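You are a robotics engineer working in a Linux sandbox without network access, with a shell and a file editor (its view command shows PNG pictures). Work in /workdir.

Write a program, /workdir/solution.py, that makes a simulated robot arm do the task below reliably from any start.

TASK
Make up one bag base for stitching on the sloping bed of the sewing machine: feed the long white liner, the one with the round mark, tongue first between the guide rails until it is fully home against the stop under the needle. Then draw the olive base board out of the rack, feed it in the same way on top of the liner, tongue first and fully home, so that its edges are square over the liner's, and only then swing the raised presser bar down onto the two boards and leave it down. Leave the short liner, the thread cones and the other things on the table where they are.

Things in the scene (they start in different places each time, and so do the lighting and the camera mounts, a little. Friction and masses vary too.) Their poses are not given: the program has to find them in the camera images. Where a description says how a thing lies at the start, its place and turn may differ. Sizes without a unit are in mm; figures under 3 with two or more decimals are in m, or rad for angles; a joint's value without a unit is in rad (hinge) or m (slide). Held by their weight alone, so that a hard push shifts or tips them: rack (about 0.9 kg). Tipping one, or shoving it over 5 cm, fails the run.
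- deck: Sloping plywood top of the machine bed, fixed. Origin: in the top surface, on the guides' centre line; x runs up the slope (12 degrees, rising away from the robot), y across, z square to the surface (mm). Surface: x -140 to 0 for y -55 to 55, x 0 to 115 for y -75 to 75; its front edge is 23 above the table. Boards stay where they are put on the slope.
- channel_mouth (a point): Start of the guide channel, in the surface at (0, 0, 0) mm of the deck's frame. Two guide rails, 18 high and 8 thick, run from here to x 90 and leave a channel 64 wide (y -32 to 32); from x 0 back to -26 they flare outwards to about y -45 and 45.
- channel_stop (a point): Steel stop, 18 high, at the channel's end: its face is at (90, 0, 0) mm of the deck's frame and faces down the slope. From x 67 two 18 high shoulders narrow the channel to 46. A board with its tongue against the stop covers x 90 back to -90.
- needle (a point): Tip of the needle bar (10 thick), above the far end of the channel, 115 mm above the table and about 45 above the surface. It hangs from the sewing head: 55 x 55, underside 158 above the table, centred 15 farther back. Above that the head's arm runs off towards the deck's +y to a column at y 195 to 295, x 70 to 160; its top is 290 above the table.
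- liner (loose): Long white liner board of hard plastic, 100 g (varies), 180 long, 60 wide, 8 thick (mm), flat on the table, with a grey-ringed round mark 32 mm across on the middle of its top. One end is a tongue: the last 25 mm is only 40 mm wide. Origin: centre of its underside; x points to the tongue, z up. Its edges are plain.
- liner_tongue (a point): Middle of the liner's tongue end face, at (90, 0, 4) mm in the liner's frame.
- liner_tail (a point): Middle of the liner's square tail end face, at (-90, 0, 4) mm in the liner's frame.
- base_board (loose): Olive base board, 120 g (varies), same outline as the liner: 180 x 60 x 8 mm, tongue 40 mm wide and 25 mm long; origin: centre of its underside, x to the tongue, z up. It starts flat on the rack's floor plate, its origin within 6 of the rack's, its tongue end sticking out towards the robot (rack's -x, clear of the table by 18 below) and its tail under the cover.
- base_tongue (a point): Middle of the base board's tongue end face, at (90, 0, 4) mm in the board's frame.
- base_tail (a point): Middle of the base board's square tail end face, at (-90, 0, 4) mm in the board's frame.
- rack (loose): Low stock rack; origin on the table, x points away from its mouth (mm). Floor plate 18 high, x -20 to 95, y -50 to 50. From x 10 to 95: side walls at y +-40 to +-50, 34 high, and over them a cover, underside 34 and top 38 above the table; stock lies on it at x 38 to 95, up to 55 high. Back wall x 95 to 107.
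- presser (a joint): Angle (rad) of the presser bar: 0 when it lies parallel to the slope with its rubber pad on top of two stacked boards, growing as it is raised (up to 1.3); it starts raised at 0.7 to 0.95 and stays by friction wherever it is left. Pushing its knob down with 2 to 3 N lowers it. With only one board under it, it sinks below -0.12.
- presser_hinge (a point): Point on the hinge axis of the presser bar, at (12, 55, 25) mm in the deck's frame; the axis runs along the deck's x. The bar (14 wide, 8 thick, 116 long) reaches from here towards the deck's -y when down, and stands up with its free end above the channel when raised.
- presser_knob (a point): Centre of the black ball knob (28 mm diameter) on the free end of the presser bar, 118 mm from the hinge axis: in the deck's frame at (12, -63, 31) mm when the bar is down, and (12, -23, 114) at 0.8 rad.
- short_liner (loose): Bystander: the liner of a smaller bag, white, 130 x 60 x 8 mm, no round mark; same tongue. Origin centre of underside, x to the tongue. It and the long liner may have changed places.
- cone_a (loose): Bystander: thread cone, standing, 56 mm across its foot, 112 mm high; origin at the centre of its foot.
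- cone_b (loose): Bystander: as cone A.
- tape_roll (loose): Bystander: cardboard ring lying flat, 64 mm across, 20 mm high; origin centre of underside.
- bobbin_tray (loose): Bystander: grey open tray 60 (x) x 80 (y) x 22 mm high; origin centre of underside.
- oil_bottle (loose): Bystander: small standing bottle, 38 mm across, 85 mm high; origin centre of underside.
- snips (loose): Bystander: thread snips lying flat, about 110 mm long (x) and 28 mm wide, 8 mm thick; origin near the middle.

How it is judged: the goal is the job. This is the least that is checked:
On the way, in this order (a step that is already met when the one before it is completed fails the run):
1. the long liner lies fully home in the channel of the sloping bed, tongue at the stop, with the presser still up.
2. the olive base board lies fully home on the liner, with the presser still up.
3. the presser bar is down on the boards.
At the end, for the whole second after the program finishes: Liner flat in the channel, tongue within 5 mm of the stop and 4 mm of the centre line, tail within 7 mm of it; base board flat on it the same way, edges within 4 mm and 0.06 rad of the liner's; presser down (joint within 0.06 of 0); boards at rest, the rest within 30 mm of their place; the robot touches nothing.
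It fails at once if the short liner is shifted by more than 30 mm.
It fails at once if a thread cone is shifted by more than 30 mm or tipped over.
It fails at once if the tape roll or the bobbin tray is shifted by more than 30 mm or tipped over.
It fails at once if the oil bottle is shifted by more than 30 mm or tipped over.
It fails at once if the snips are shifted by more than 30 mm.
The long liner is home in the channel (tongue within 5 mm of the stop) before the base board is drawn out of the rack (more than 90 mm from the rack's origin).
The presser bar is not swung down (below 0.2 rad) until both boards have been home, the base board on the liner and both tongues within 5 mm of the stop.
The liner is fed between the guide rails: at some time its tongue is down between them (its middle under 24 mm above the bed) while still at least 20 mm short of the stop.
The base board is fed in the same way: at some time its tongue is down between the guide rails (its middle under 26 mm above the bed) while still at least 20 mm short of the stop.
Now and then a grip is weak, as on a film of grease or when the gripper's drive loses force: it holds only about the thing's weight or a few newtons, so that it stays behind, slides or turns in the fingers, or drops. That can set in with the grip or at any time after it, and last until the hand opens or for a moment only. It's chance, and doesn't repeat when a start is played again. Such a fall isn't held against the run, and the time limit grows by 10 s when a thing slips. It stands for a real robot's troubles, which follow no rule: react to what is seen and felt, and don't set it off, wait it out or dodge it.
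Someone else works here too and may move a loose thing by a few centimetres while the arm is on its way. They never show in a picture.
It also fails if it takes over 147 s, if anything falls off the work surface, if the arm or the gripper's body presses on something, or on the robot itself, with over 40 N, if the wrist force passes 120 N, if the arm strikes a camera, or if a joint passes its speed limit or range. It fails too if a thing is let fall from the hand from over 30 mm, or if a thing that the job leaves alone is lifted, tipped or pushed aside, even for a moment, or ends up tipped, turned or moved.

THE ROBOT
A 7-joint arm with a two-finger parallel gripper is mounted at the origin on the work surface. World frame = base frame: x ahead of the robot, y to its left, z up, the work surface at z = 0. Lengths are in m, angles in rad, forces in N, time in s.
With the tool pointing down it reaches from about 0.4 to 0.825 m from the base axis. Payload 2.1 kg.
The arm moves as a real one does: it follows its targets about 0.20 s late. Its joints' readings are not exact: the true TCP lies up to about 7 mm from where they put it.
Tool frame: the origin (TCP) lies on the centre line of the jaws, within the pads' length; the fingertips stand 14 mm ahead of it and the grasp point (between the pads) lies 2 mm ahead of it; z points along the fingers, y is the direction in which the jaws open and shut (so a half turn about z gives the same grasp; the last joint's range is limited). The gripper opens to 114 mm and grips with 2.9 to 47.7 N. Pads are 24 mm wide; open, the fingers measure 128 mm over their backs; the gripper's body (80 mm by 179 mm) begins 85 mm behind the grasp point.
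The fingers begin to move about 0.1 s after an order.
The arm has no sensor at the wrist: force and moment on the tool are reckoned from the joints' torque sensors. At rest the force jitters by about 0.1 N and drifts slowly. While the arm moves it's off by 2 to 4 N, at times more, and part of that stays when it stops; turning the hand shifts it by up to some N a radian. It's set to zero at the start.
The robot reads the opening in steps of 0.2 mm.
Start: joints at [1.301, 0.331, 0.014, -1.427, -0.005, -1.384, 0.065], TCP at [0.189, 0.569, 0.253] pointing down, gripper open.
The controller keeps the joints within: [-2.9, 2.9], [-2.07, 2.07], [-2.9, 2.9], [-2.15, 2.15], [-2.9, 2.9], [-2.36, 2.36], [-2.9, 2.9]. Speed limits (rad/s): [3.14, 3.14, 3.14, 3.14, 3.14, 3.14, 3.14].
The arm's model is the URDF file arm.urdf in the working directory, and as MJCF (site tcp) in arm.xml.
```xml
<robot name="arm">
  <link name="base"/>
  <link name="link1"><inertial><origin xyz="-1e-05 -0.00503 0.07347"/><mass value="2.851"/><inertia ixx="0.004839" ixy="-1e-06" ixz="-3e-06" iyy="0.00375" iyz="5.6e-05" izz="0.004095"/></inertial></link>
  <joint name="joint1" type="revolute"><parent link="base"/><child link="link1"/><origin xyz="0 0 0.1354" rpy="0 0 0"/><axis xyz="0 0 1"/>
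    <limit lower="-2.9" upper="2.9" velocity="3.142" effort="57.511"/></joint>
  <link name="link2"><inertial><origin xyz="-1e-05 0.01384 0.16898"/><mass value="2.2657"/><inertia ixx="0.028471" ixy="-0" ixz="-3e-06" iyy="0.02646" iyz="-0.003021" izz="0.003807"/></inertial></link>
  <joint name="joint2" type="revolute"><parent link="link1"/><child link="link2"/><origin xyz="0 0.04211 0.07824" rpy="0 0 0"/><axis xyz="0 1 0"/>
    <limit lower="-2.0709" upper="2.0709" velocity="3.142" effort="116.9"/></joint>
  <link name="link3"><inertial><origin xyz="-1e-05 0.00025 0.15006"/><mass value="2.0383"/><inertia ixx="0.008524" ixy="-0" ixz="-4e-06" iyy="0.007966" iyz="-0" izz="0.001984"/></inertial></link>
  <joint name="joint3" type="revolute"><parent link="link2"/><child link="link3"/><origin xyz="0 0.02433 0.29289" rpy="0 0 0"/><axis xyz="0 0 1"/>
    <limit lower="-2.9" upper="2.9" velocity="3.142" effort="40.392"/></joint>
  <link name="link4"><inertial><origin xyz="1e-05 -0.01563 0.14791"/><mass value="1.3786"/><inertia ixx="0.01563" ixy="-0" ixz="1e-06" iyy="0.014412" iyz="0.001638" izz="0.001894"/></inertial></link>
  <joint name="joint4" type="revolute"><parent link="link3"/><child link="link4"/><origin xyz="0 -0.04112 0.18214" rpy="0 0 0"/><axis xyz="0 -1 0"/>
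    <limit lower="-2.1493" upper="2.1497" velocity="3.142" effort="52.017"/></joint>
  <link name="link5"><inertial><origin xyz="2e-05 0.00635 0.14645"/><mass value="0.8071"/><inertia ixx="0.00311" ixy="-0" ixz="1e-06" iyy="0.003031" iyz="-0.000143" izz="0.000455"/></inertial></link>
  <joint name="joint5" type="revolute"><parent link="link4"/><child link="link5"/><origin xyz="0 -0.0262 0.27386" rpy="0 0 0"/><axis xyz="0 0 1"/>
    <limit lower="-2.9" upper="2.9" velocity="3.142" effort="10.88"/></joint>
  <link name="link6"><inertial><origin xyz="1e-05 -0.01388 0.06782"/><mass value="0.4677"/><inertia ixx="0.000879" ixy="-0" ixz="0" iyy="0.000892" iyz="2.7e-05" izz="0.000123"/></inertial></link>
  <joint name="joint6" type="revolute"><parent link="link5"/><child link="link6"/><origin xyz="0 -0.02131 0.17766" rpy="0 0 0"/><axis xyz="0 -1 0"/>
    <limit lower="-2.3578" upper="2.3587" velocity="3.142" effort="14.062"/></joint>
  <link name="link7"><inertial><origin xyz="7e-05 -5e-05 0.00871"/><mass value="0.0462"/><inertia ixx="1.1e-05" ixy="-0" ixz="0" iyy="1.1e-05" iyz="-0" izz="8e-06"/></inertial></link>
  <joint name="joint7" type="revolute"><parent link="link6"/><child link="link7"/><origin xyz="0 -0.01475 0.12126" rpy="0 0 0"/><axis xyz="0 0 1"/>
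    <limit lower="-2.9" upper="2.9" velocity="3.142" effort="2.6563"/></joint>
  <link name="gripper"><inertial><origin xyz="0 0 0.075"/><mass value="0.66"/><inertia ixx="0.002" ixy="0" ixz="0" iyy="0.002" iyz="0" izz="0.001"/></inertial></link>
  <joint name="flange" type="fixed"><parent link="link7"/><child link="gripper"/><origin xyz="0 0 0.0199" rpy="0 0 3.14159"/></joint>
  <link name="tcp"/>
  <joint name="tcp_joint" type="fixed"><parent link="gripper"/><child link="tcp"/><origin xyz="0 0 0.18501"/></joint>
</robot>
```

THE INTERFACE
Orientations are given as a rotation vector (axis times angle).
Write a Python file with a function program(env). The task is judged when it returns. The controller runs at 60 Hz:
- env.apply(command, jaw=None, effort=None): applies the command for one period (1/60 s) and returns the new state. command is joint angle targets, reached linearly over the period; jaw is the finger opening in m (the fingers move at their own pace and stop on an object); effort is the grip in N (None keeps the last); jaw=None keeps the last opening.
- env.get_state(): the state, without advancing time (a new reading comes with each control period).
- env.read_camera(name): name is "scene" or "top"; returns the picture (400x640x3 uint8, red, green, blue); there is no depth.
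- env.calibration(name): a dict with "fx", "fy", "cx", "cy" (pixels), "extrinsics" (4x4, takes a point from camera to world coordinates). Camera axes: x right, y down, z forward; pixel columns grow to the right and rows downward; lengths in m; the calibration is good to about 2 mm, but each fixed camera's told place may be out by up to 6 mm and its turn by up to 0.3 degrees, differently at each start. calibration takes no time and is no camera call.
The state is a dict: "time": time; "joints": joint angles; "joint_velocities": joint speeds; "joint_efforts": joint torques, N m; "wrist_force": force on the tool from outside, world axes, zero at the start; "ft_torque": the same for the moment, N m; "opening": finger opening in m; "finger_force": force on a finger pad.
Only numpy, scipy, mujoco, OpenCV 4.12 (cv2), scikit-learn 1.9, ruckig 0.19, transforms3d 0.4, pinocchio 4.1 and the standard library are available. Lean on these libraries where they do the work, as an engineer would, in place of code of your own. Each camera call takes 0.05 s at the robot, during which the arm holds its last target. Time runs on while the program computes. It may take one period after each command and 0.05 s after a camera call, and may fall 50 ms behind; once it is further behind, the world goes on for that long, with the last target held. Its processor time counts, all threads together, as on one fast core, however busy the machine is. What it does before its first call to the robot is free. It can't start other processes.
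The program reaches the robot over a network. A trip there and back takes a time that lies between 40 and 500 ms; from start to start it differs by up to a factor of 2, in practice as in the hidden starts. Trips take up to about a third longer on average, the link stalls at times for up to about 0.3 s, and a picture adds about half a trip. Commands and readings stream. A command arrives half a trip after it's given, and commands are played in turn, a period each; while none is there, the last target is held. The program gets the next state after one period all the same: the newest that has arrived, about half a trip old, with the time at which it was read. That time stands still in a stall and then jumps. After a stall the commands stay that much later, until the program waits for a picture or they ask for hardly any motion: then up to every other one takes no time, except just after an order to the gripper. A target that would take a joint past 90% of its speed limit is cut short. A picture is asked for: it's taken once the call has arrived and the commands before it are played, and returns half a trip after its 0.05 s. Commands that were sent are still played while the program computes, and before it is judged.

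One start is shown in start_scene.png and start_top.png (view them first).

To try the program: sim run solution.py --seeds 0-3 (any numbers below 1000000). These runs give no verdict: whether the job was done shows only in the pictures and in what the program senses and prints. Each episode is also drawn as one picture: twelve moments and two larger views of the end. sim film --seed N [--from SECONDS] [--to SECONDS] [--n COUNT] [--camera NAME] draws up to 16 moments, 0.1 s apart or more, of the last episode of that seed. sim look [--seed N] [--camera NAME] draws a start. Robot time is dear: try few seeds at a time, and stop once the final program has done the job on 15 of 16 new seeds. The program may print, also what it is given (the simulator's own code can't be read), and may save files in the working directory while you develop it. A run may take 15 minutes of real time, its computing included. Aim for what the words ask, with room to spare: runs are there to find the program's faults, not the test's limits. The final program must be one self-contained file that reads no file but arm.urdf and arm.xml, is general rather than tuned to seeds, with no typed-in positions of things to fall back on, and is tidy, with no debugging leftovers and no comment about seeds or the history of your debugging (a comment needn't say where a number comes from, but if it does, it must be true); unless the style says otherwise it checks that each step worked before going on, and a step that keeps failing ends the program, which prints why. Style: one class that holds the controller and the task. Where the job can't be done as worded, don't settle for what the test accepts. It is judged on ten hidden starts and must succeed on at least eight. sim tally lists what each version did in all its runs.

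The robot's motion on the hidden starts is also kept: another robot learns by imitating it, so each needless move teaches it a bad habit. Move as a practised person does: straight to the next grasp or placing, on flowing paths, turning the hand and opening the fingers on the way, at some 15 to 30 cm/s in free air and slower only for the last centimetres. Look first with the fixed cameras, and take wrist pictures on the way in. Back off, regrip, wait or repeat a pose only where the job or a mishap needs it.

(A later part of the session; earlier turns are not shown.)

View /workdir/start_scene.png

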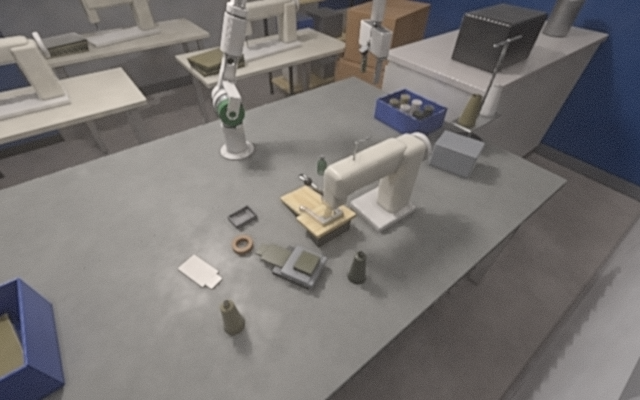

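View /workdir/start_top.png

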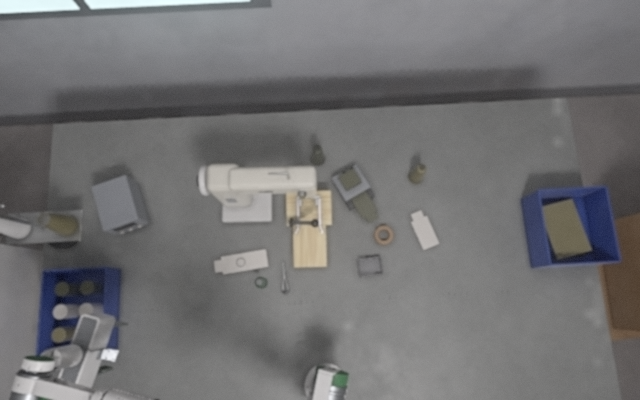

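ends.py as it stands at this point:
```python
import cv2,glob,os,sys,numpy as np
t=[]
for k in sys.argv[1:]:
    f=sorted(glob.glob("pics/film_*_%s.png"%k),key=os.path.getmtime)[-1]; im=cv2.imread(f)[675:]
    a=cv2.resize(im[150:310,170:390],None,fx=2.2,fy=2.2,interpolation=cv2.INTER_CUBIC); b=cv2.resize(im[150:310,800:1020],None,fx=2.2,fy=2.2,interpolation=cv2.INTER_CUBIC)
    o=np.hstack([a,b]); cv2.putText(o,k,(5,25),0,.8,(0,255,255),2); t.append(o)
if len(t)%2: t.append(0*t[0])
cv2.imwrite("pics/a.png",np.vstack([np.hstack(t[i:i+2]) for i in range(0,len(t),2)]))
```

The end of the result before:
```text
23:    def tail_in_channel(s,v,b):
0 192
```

```bash
cd /workdir && md5sum solution.py; sim run solution.py --seeds 400-403; sim tally | tail -1; python3 ends.py 400 401 402 403
```

View /workdir/pics/a.png

```text
024c571aff4570ede481e11ca424eb93  solution.py
seed 400: ran (42.62 s, 0.2 s of it while the program computed)
  peaks (forces smoothed over 0.04 s; joint_speed as a share of its limit): {'wrist_N': 19.66, 'joint_speed': 0.48}
  printed:
    Both boards are home and the presser is down.
seed 401: ran (39.62 s, 0.23 s of it while the program computed)
  peaks (forces smoothed over 0.04 s; joint_speed as a share of its limit): {'wrist_N': 16.86, 'joint_speed': 0.5}; upsets: ['liner was moved 19 mm at 3.1 s']
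  printed:
    Both boards are home and the presser is down.
seed 402: ran (43.56 s, 0.23 s of it while the program computed)
  peaks (forces smoothed over 0.04 s; joint_speed as a share of its limit): {'wrist_N': 22.16, 'joint_speed': 0.57}; upsets: ['liner was moved 20 mm at 4.4 s']
  printed:
    Both boards are home and the presser is down.
seed 403: ran (44.05 s, 0.21 s of it while the program computed)
  peaks (forces smoothed over 0.04 s; joint_speed as a share of its limit): {'wrist_N': 17.46, 'joint_speed': 0.51}; upsets: ['liner was moved 28 mm at 5.5 s']
  printed:
    Both boards are home and the presser is down.
seed 400 drawn, picture: /workdir/pics/film_108_400.png
seed 401 drawn, picture: /workdir/pics/film_108_401.png
seed 402 drawn, picture: /workdir/pics/film_108_402.png
seed 403 drawn, picture: /workdir/pics/film_108_403.png
4 run
version 39, solution.py as it stands: 4 runs, on seeds 400-403; peak wrist force 22 N, highest fall 3 mm, largest shift of a thing to be left alone 0 mm
```

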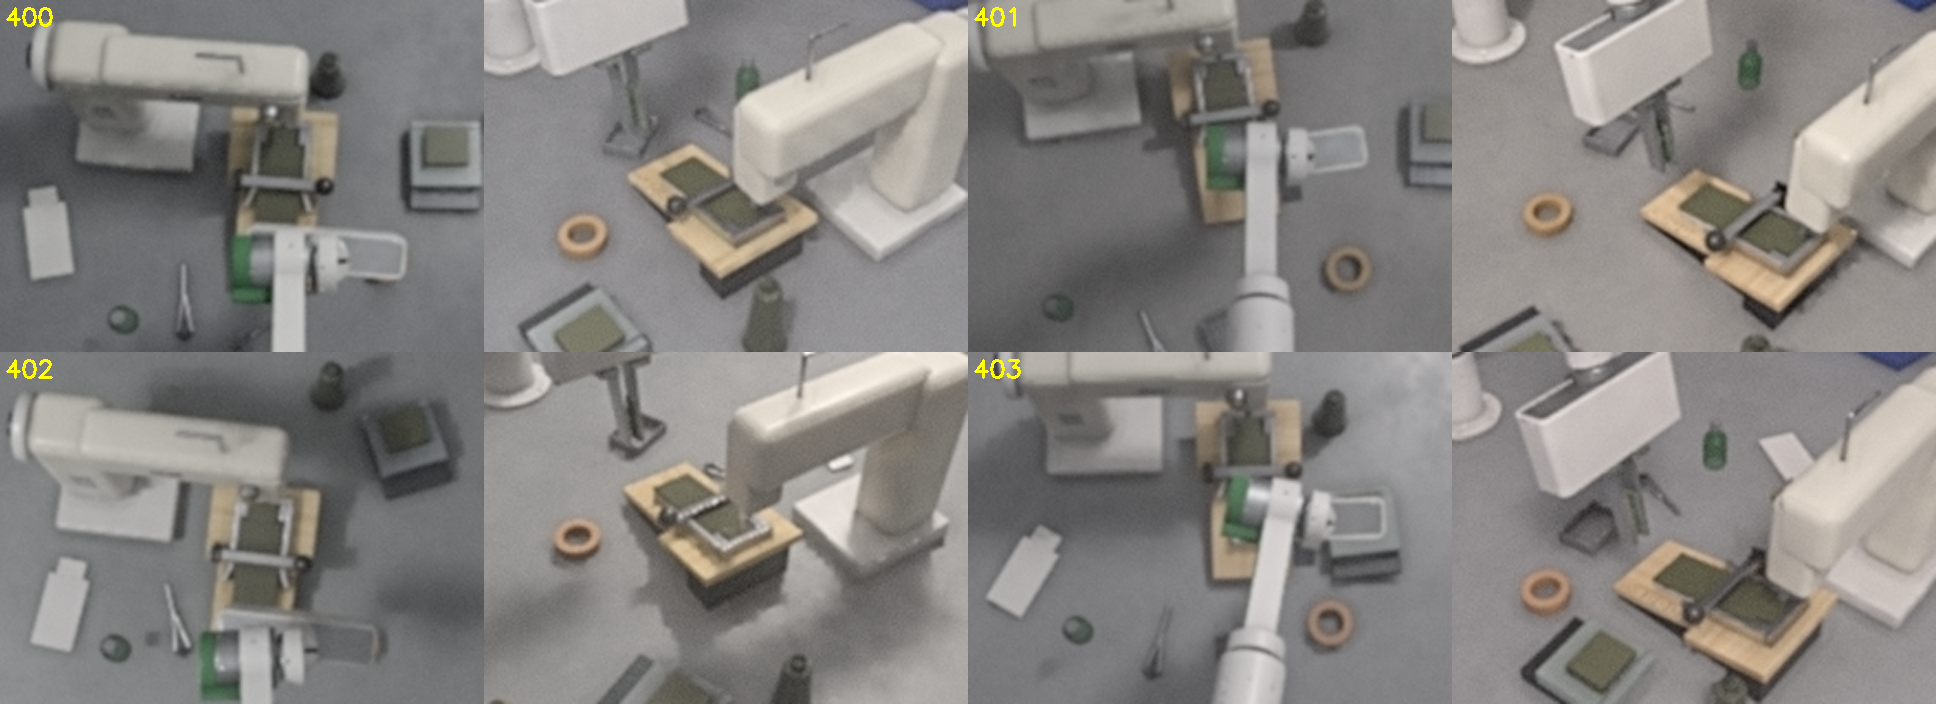

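```bash
cd /workdir && sim run solution.py --seeds 404-407; sim tally | tail -1; python3 ends.py 404 405 406 407
```

View /workdir/pics/a.png

```text
seed 404: ran (41.79 s, 0.19 s of it while the program computed)
  peaks (forces smoothed over 0.04 s; joint_speed as a share of its limit): {'wrist_N': 15.71, 'joint_speed': 0.49}; upsets: ['liner was moved 27 mm at 2.5 s']
  printed:
    Both boards are home and the presser is down.
seed 405: ran (42.46 s, 0.2 s of it while the program computed)
  peaks (forces smoothed over 0.04 s; joint_speed as a share of its limit): {'wrist_N': 23.0, 'joint_speed': 0.55}
  printed:
    Both boards are home and the presser is down.
seed 406: ran (46.91 s, 0.19 s of it while the program computed)
  peaks (forces smoothed over 0.04 s; joint_speed as a share of its limit): {'wrist_N': 22.73, 'joint_speed': 0.48}
  printed:
    Both boards are home and the presser is down.
seed 407: ran (47.23 s, 0.2 s of it while the program computed)
  peaks (forces smoothed over 0.04 s; joint_speed as a share of its limit): {'wrist_N': 16.7, 'joint_speed': 0.55}
  printed:
    Trying again: the grip on the base board gave way.
    Both boards are home and the presser is down.
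seed 404 drawn, picture: /workdir/pics/film_112_404.png
seed 405 drawn, picture: /workdir/pics/film_112_405.png
seed 406 drawn, picture: /workdir/pics/film_112_406.png
seed 407 drawn, picture: /workdir/pics/film_112_407.png
4 run
version 39, solution.py as it stands: 8 runs, on seeds 400-407; peak wrist force 23 N, highest fall 3 mm, largest shift of a thing to be left alone 0 mm
```

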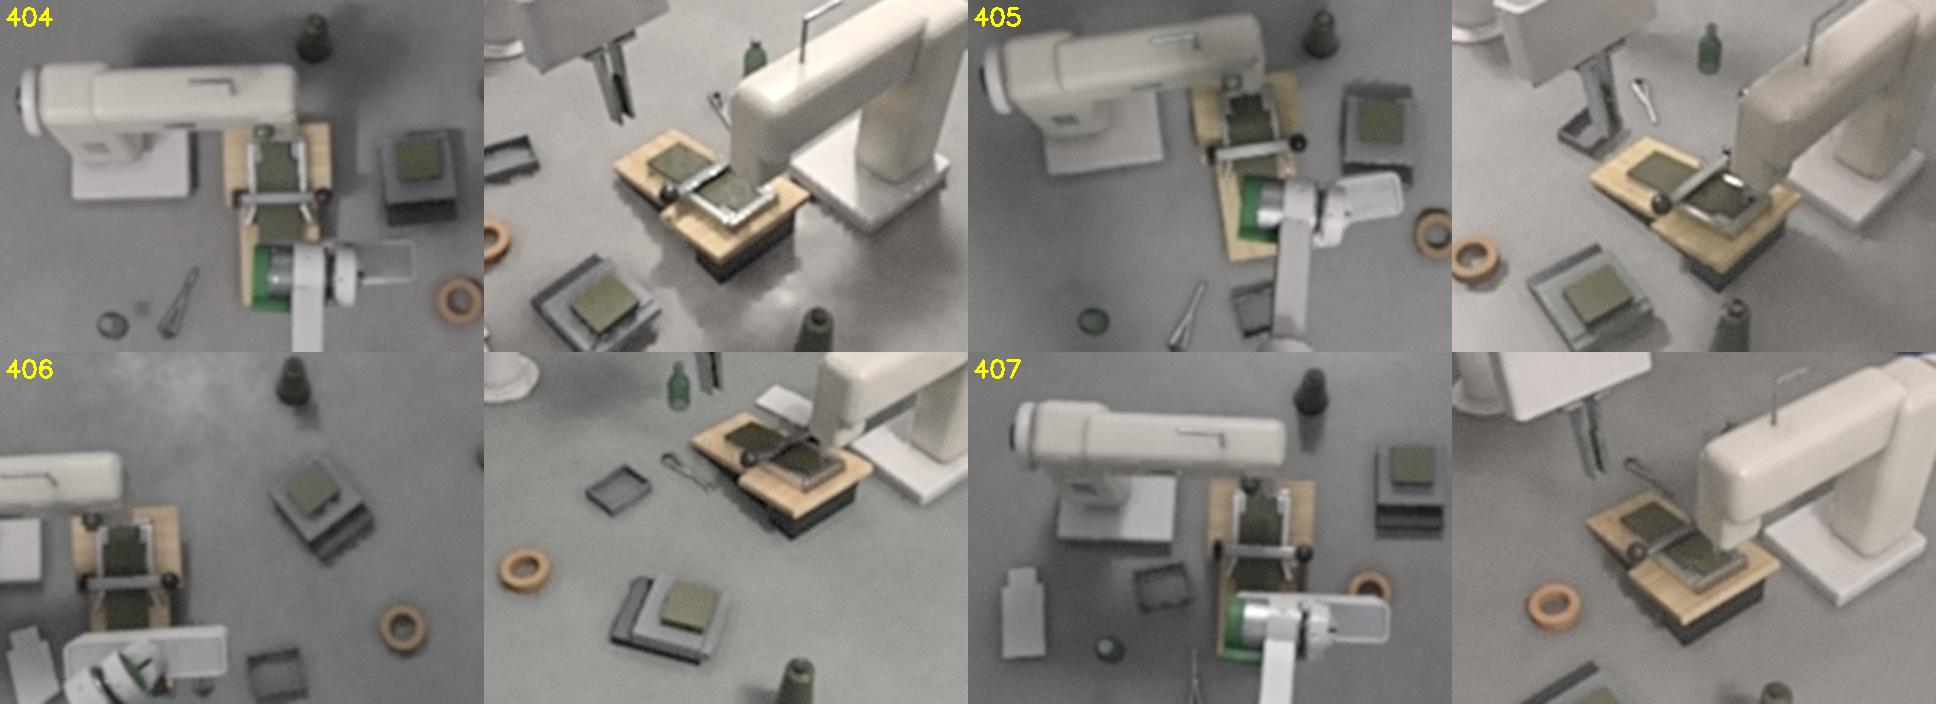

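```bash
cd /workdir && sim run solution.py --seeds 408-411; sim tally | tail -1; python3 ends.py 408 409 410 411
```

View /workdir/pics/a.png

View /workdir/pics/film_112_407.png

```text
seed 408: ran (49.13 s, 0.22 s of it while the program computed)
  peaks (forces smoothed over 0.04 s; joint_speed as a share of its limit): {'wrist_N': 24.92, 'joint_speed': 0.5}; upsets: ['liner was moved 26 mm at 3.3 s']
  printed:
    Trying again: the base board slipped from the fingers.
    Both boards are home and the presser is down.
seed 409: ran (41.65 s, 0.21 s of it while the program computed)
  peaks (forces smoothed over 0.04 s; joint_speed as a share of its limit): {'wrist_N': 15.7, 'joint_speed': 0.52}
  printed:
    Both boards are home and the presser is down.
seed 410: ran (39.35 s, 0.22 s of it while the program computed)
  peaks (forces smoothed over 0.04 s; joint_speed as a share of its limit): {'wrist_N': 15.04, 'joint_speed': 0.47}
  printed:
    Both boards are home and the presser is down.
seed 411: ran (40.34 s, 0.22 s of it while the program computed)
  peaks (forces smoothed over 0.04 s; joint_speed as a share of its limit): {'wrist_N': 18.72, 'joint_speed': 0.49}; upsets: ['liner was moved 29 mm at 2.9 s']
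  printed:
    Both boards are home and the presser is down.
seed 408 drawn, picture: /workdir/pics/film_116_408.png
seed 409 drawn, picture: /workdir/pics/film_116_409.png
seed 410 drawn, picture: /workdir/pics/film_116_410.png
seed 411 drawn, picture: /workdir/pics/film_116_411.png
4 run
version 39, solution.py as it stands: 12 runs, on seeds 400-411; peak wrist force 25 N, highest fall 3 mm, largest shift of a thing to be left alone 0 mm
```

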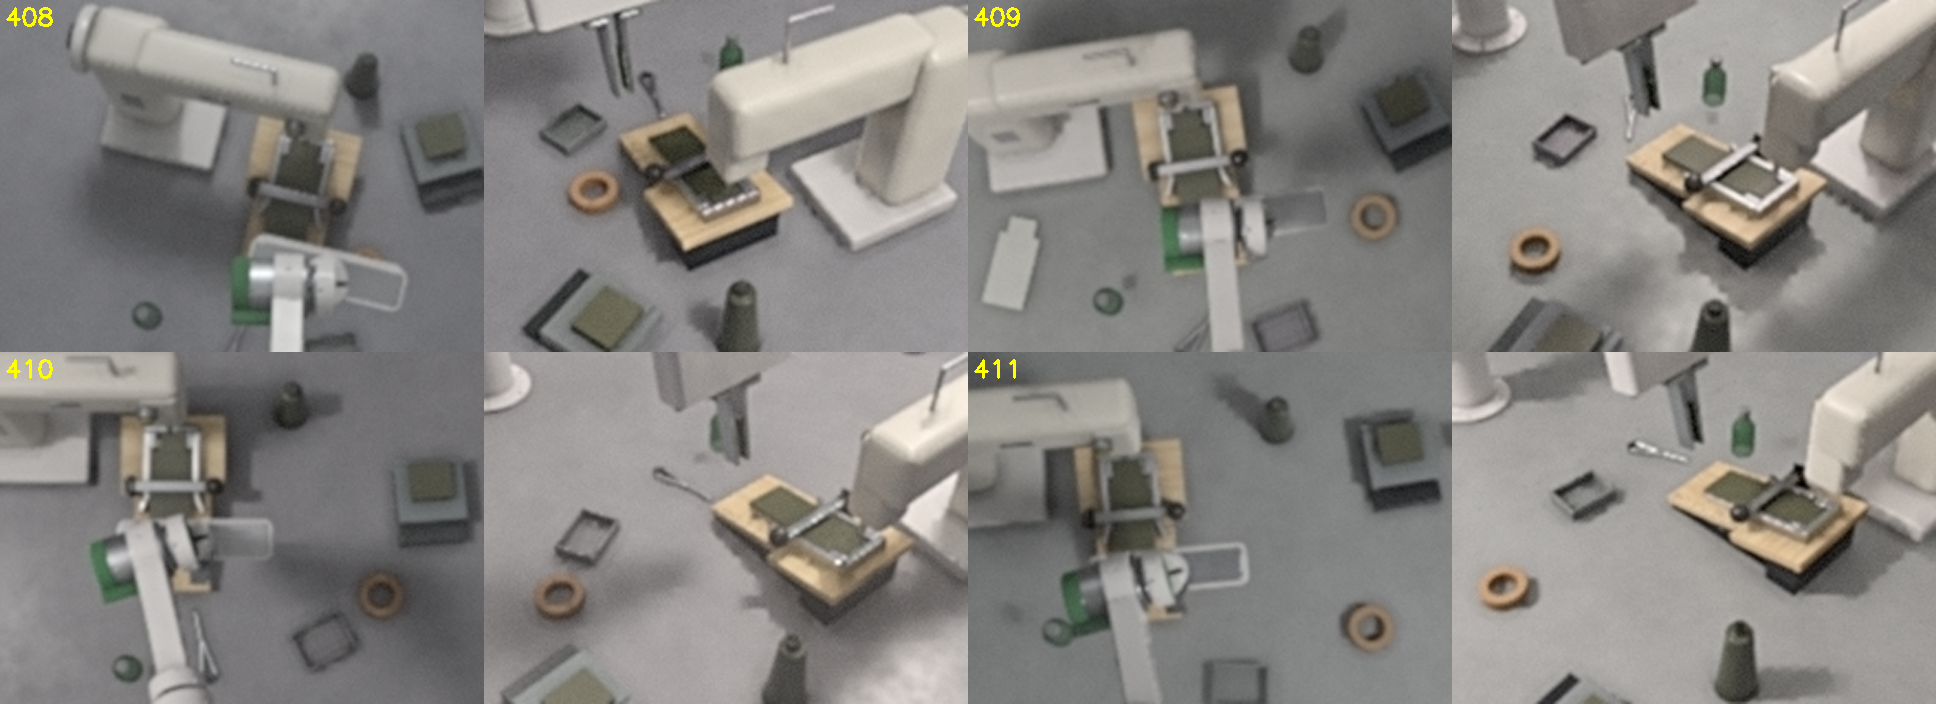

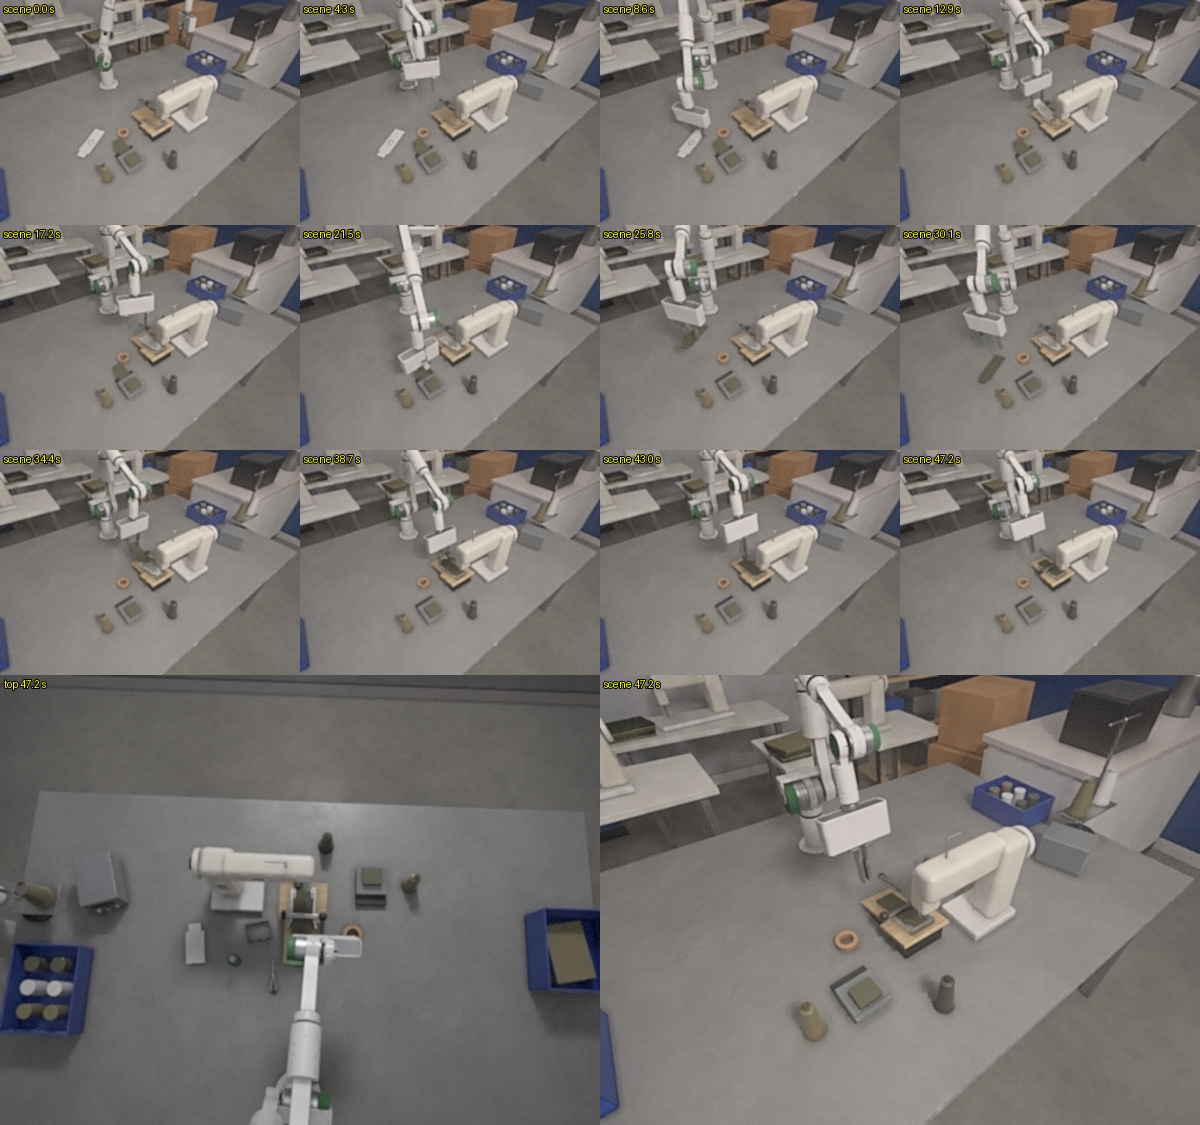

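```bash
cd /workdir && sim run solution.py --seeds 412-415; sim tally | tail -1; python3 ends.py 412 413 414 415
```

View /workdir/pics/a.png

```text
seed 412: ran (44.73 s, 0.17 s of it while the program computed)
  peaks (forces smoothed over 0.04 s; joint_speed as a share of its limit): {'wrist_N': 19.49, 'joint_speed': 0.55}
  printed:
    Both boards are home and the presser is down.
seed 413: ran (57.28 s, 0.23 s of it while the program computed)
  peaks (forces smoothed over 0.04 s; joint_speed as a share of its limit): {'wrist_N': 54.58, 'joint_speed': 0.55}; upsets: ['liner was moved 29 mm at 3.2 s']
  printed:
    The liner did not meet the stop: straightening it.
    The liner is not home yet.
    Both boards are home and the presser is down.
seed 414: ran (44.43 s, 0.21 s of it while the program computed)
  peaks (forces smoothed over 0.04 s; joint_speed as a share of its limit): {'wrist_N': 17.23, 'joint_speed': 0.56}
  printed:
    Both boards are home and the presser is down.
seed 415: ran (43.37 s, 0.2 s of it while the program computed)
  peaks (forces smoothed over 0.04 s; joint_speed as a share of its limit): {'wrist_N': 26.8, 'joint_speed': 0.52}
  printed:
    Both boards are home and the presser is down.
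seed 412 drawn, picture: /workdir/pics/film_120_412.png
seed 413 drawn, picture: /workdir/pics/film_120_413.png
seed 414 drawn, picture: /workdir/pics/film_120_414.png
seed 415 drawn, picture: /workdir/pics/film_120_415.png
4 run
version 39, solution.py as it stands: 16 runs, on seeds 400-415; peak wrist force 55 N, highest fall 3 mm, largest shift of a thing to be left alone 0 mm
```

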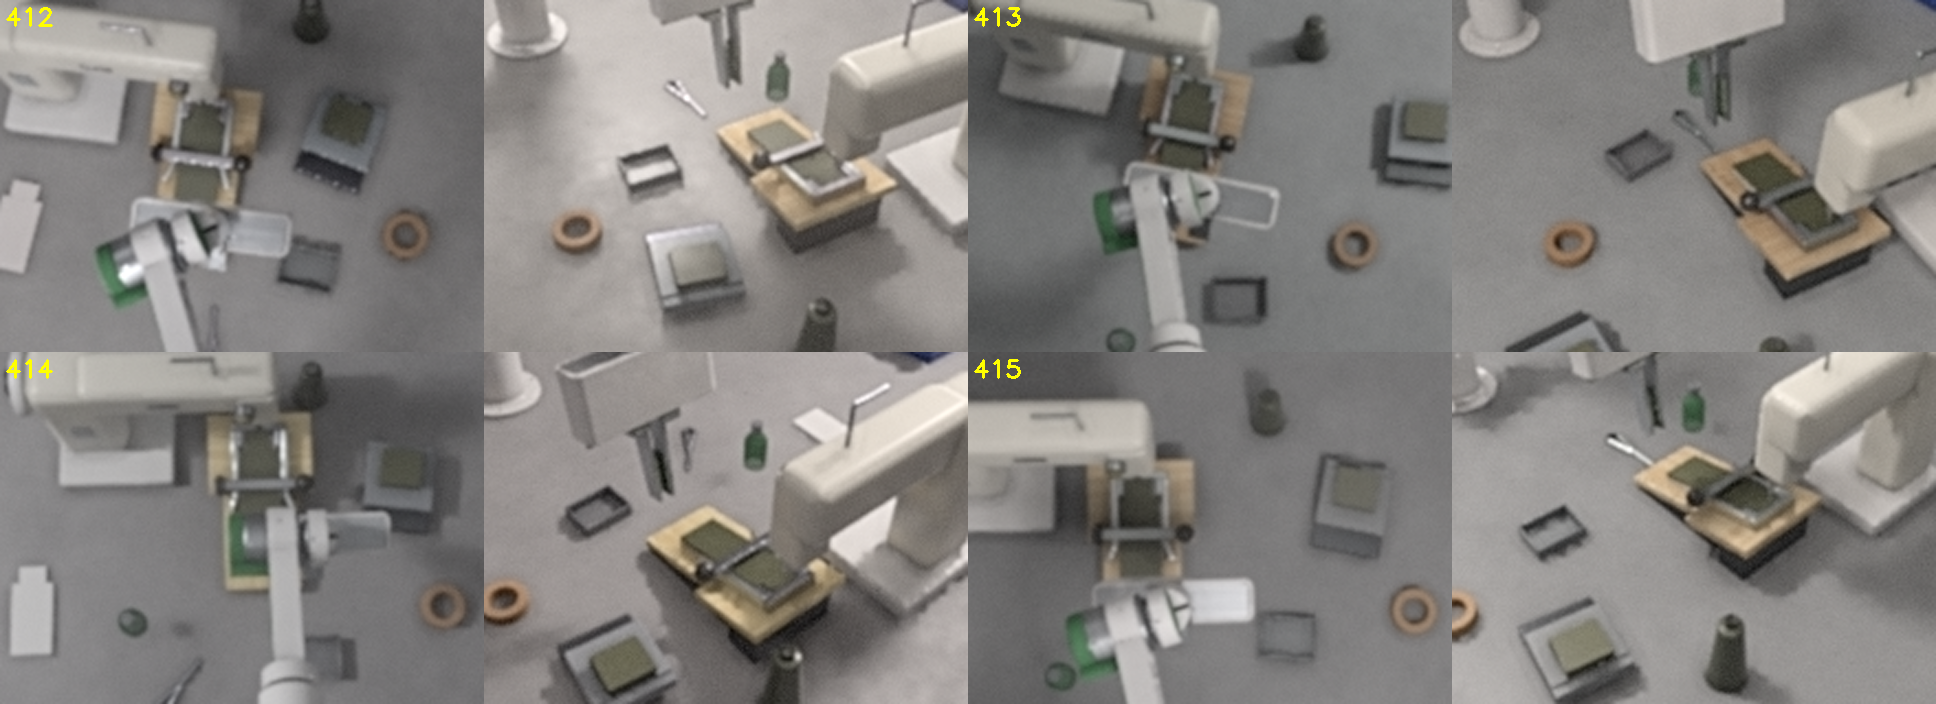

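```bash
cd /workdir && sim film --seed 413 --from 13 --to 36 --n 16 --camera scene; md5sum solution.py; grep -n -i "seed\|debug\|pickle\|open(" solution.py; python3 -m pyflakes solution.py 2>&1 | head -3; cp "$(ls -t pics/*.png | head -1)" pics/b.png; sim tally | tail -6
```

View /workdir/pics/b.png

```text
picture: /workdir/pics/part_17_413.png
024c571aff4570ede481e11ca424eb93  solution.py
version 34, dev.py: 1 runs, on seeds 207; peak wrist force 25 N, highest fall 4 mm, largest shift of a thing to be left alone 0 mm
version 35, solution.py: 4 runs, on seeds 300-303; peak wrist force 41 N, highest fall 2 mm, largest shift of a thing to be left alone 1 mm
version 36, dev.py: 1 runs, on seeds 300; peak wrist force 22 N, highest fall 1 mm, largest shift of a thing to be left alone 0 mm
version 37, dev.py: 1 runs, on seeds 300; peak wrist force 24 N, highest fall 1 mm, largest shift of a thing to be left alone 0 mm
version 38, dev.py: 1 runs, on seeds 300; peak wrist force 24 N, highest fall 1 mm, largest shift of a thing to be left alone 0 mm
version 39, solution.py as it stands: 16 runs, on seeds 400-415; peak wrist force 55 N, highest fall 3 mm, largest shift of a thing to be left alone 0 mm
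```

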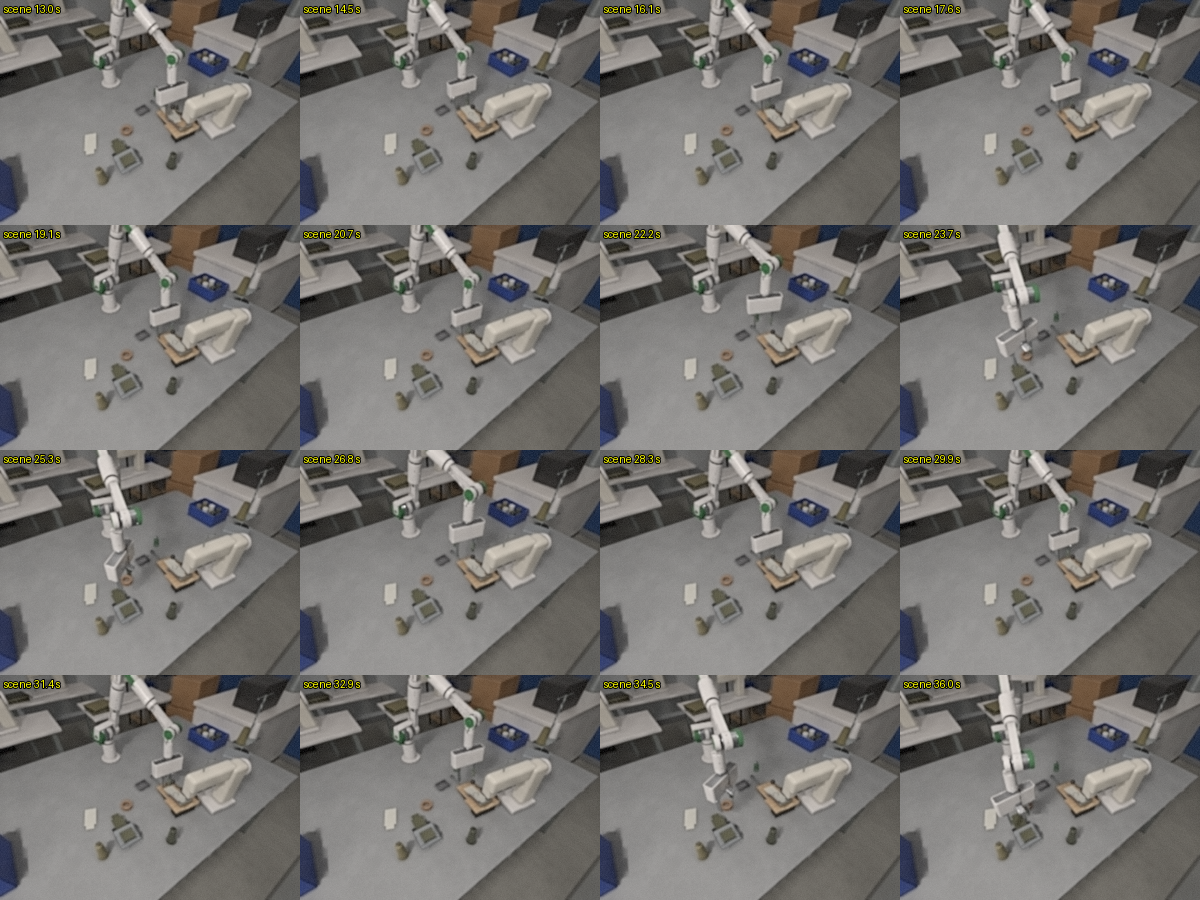

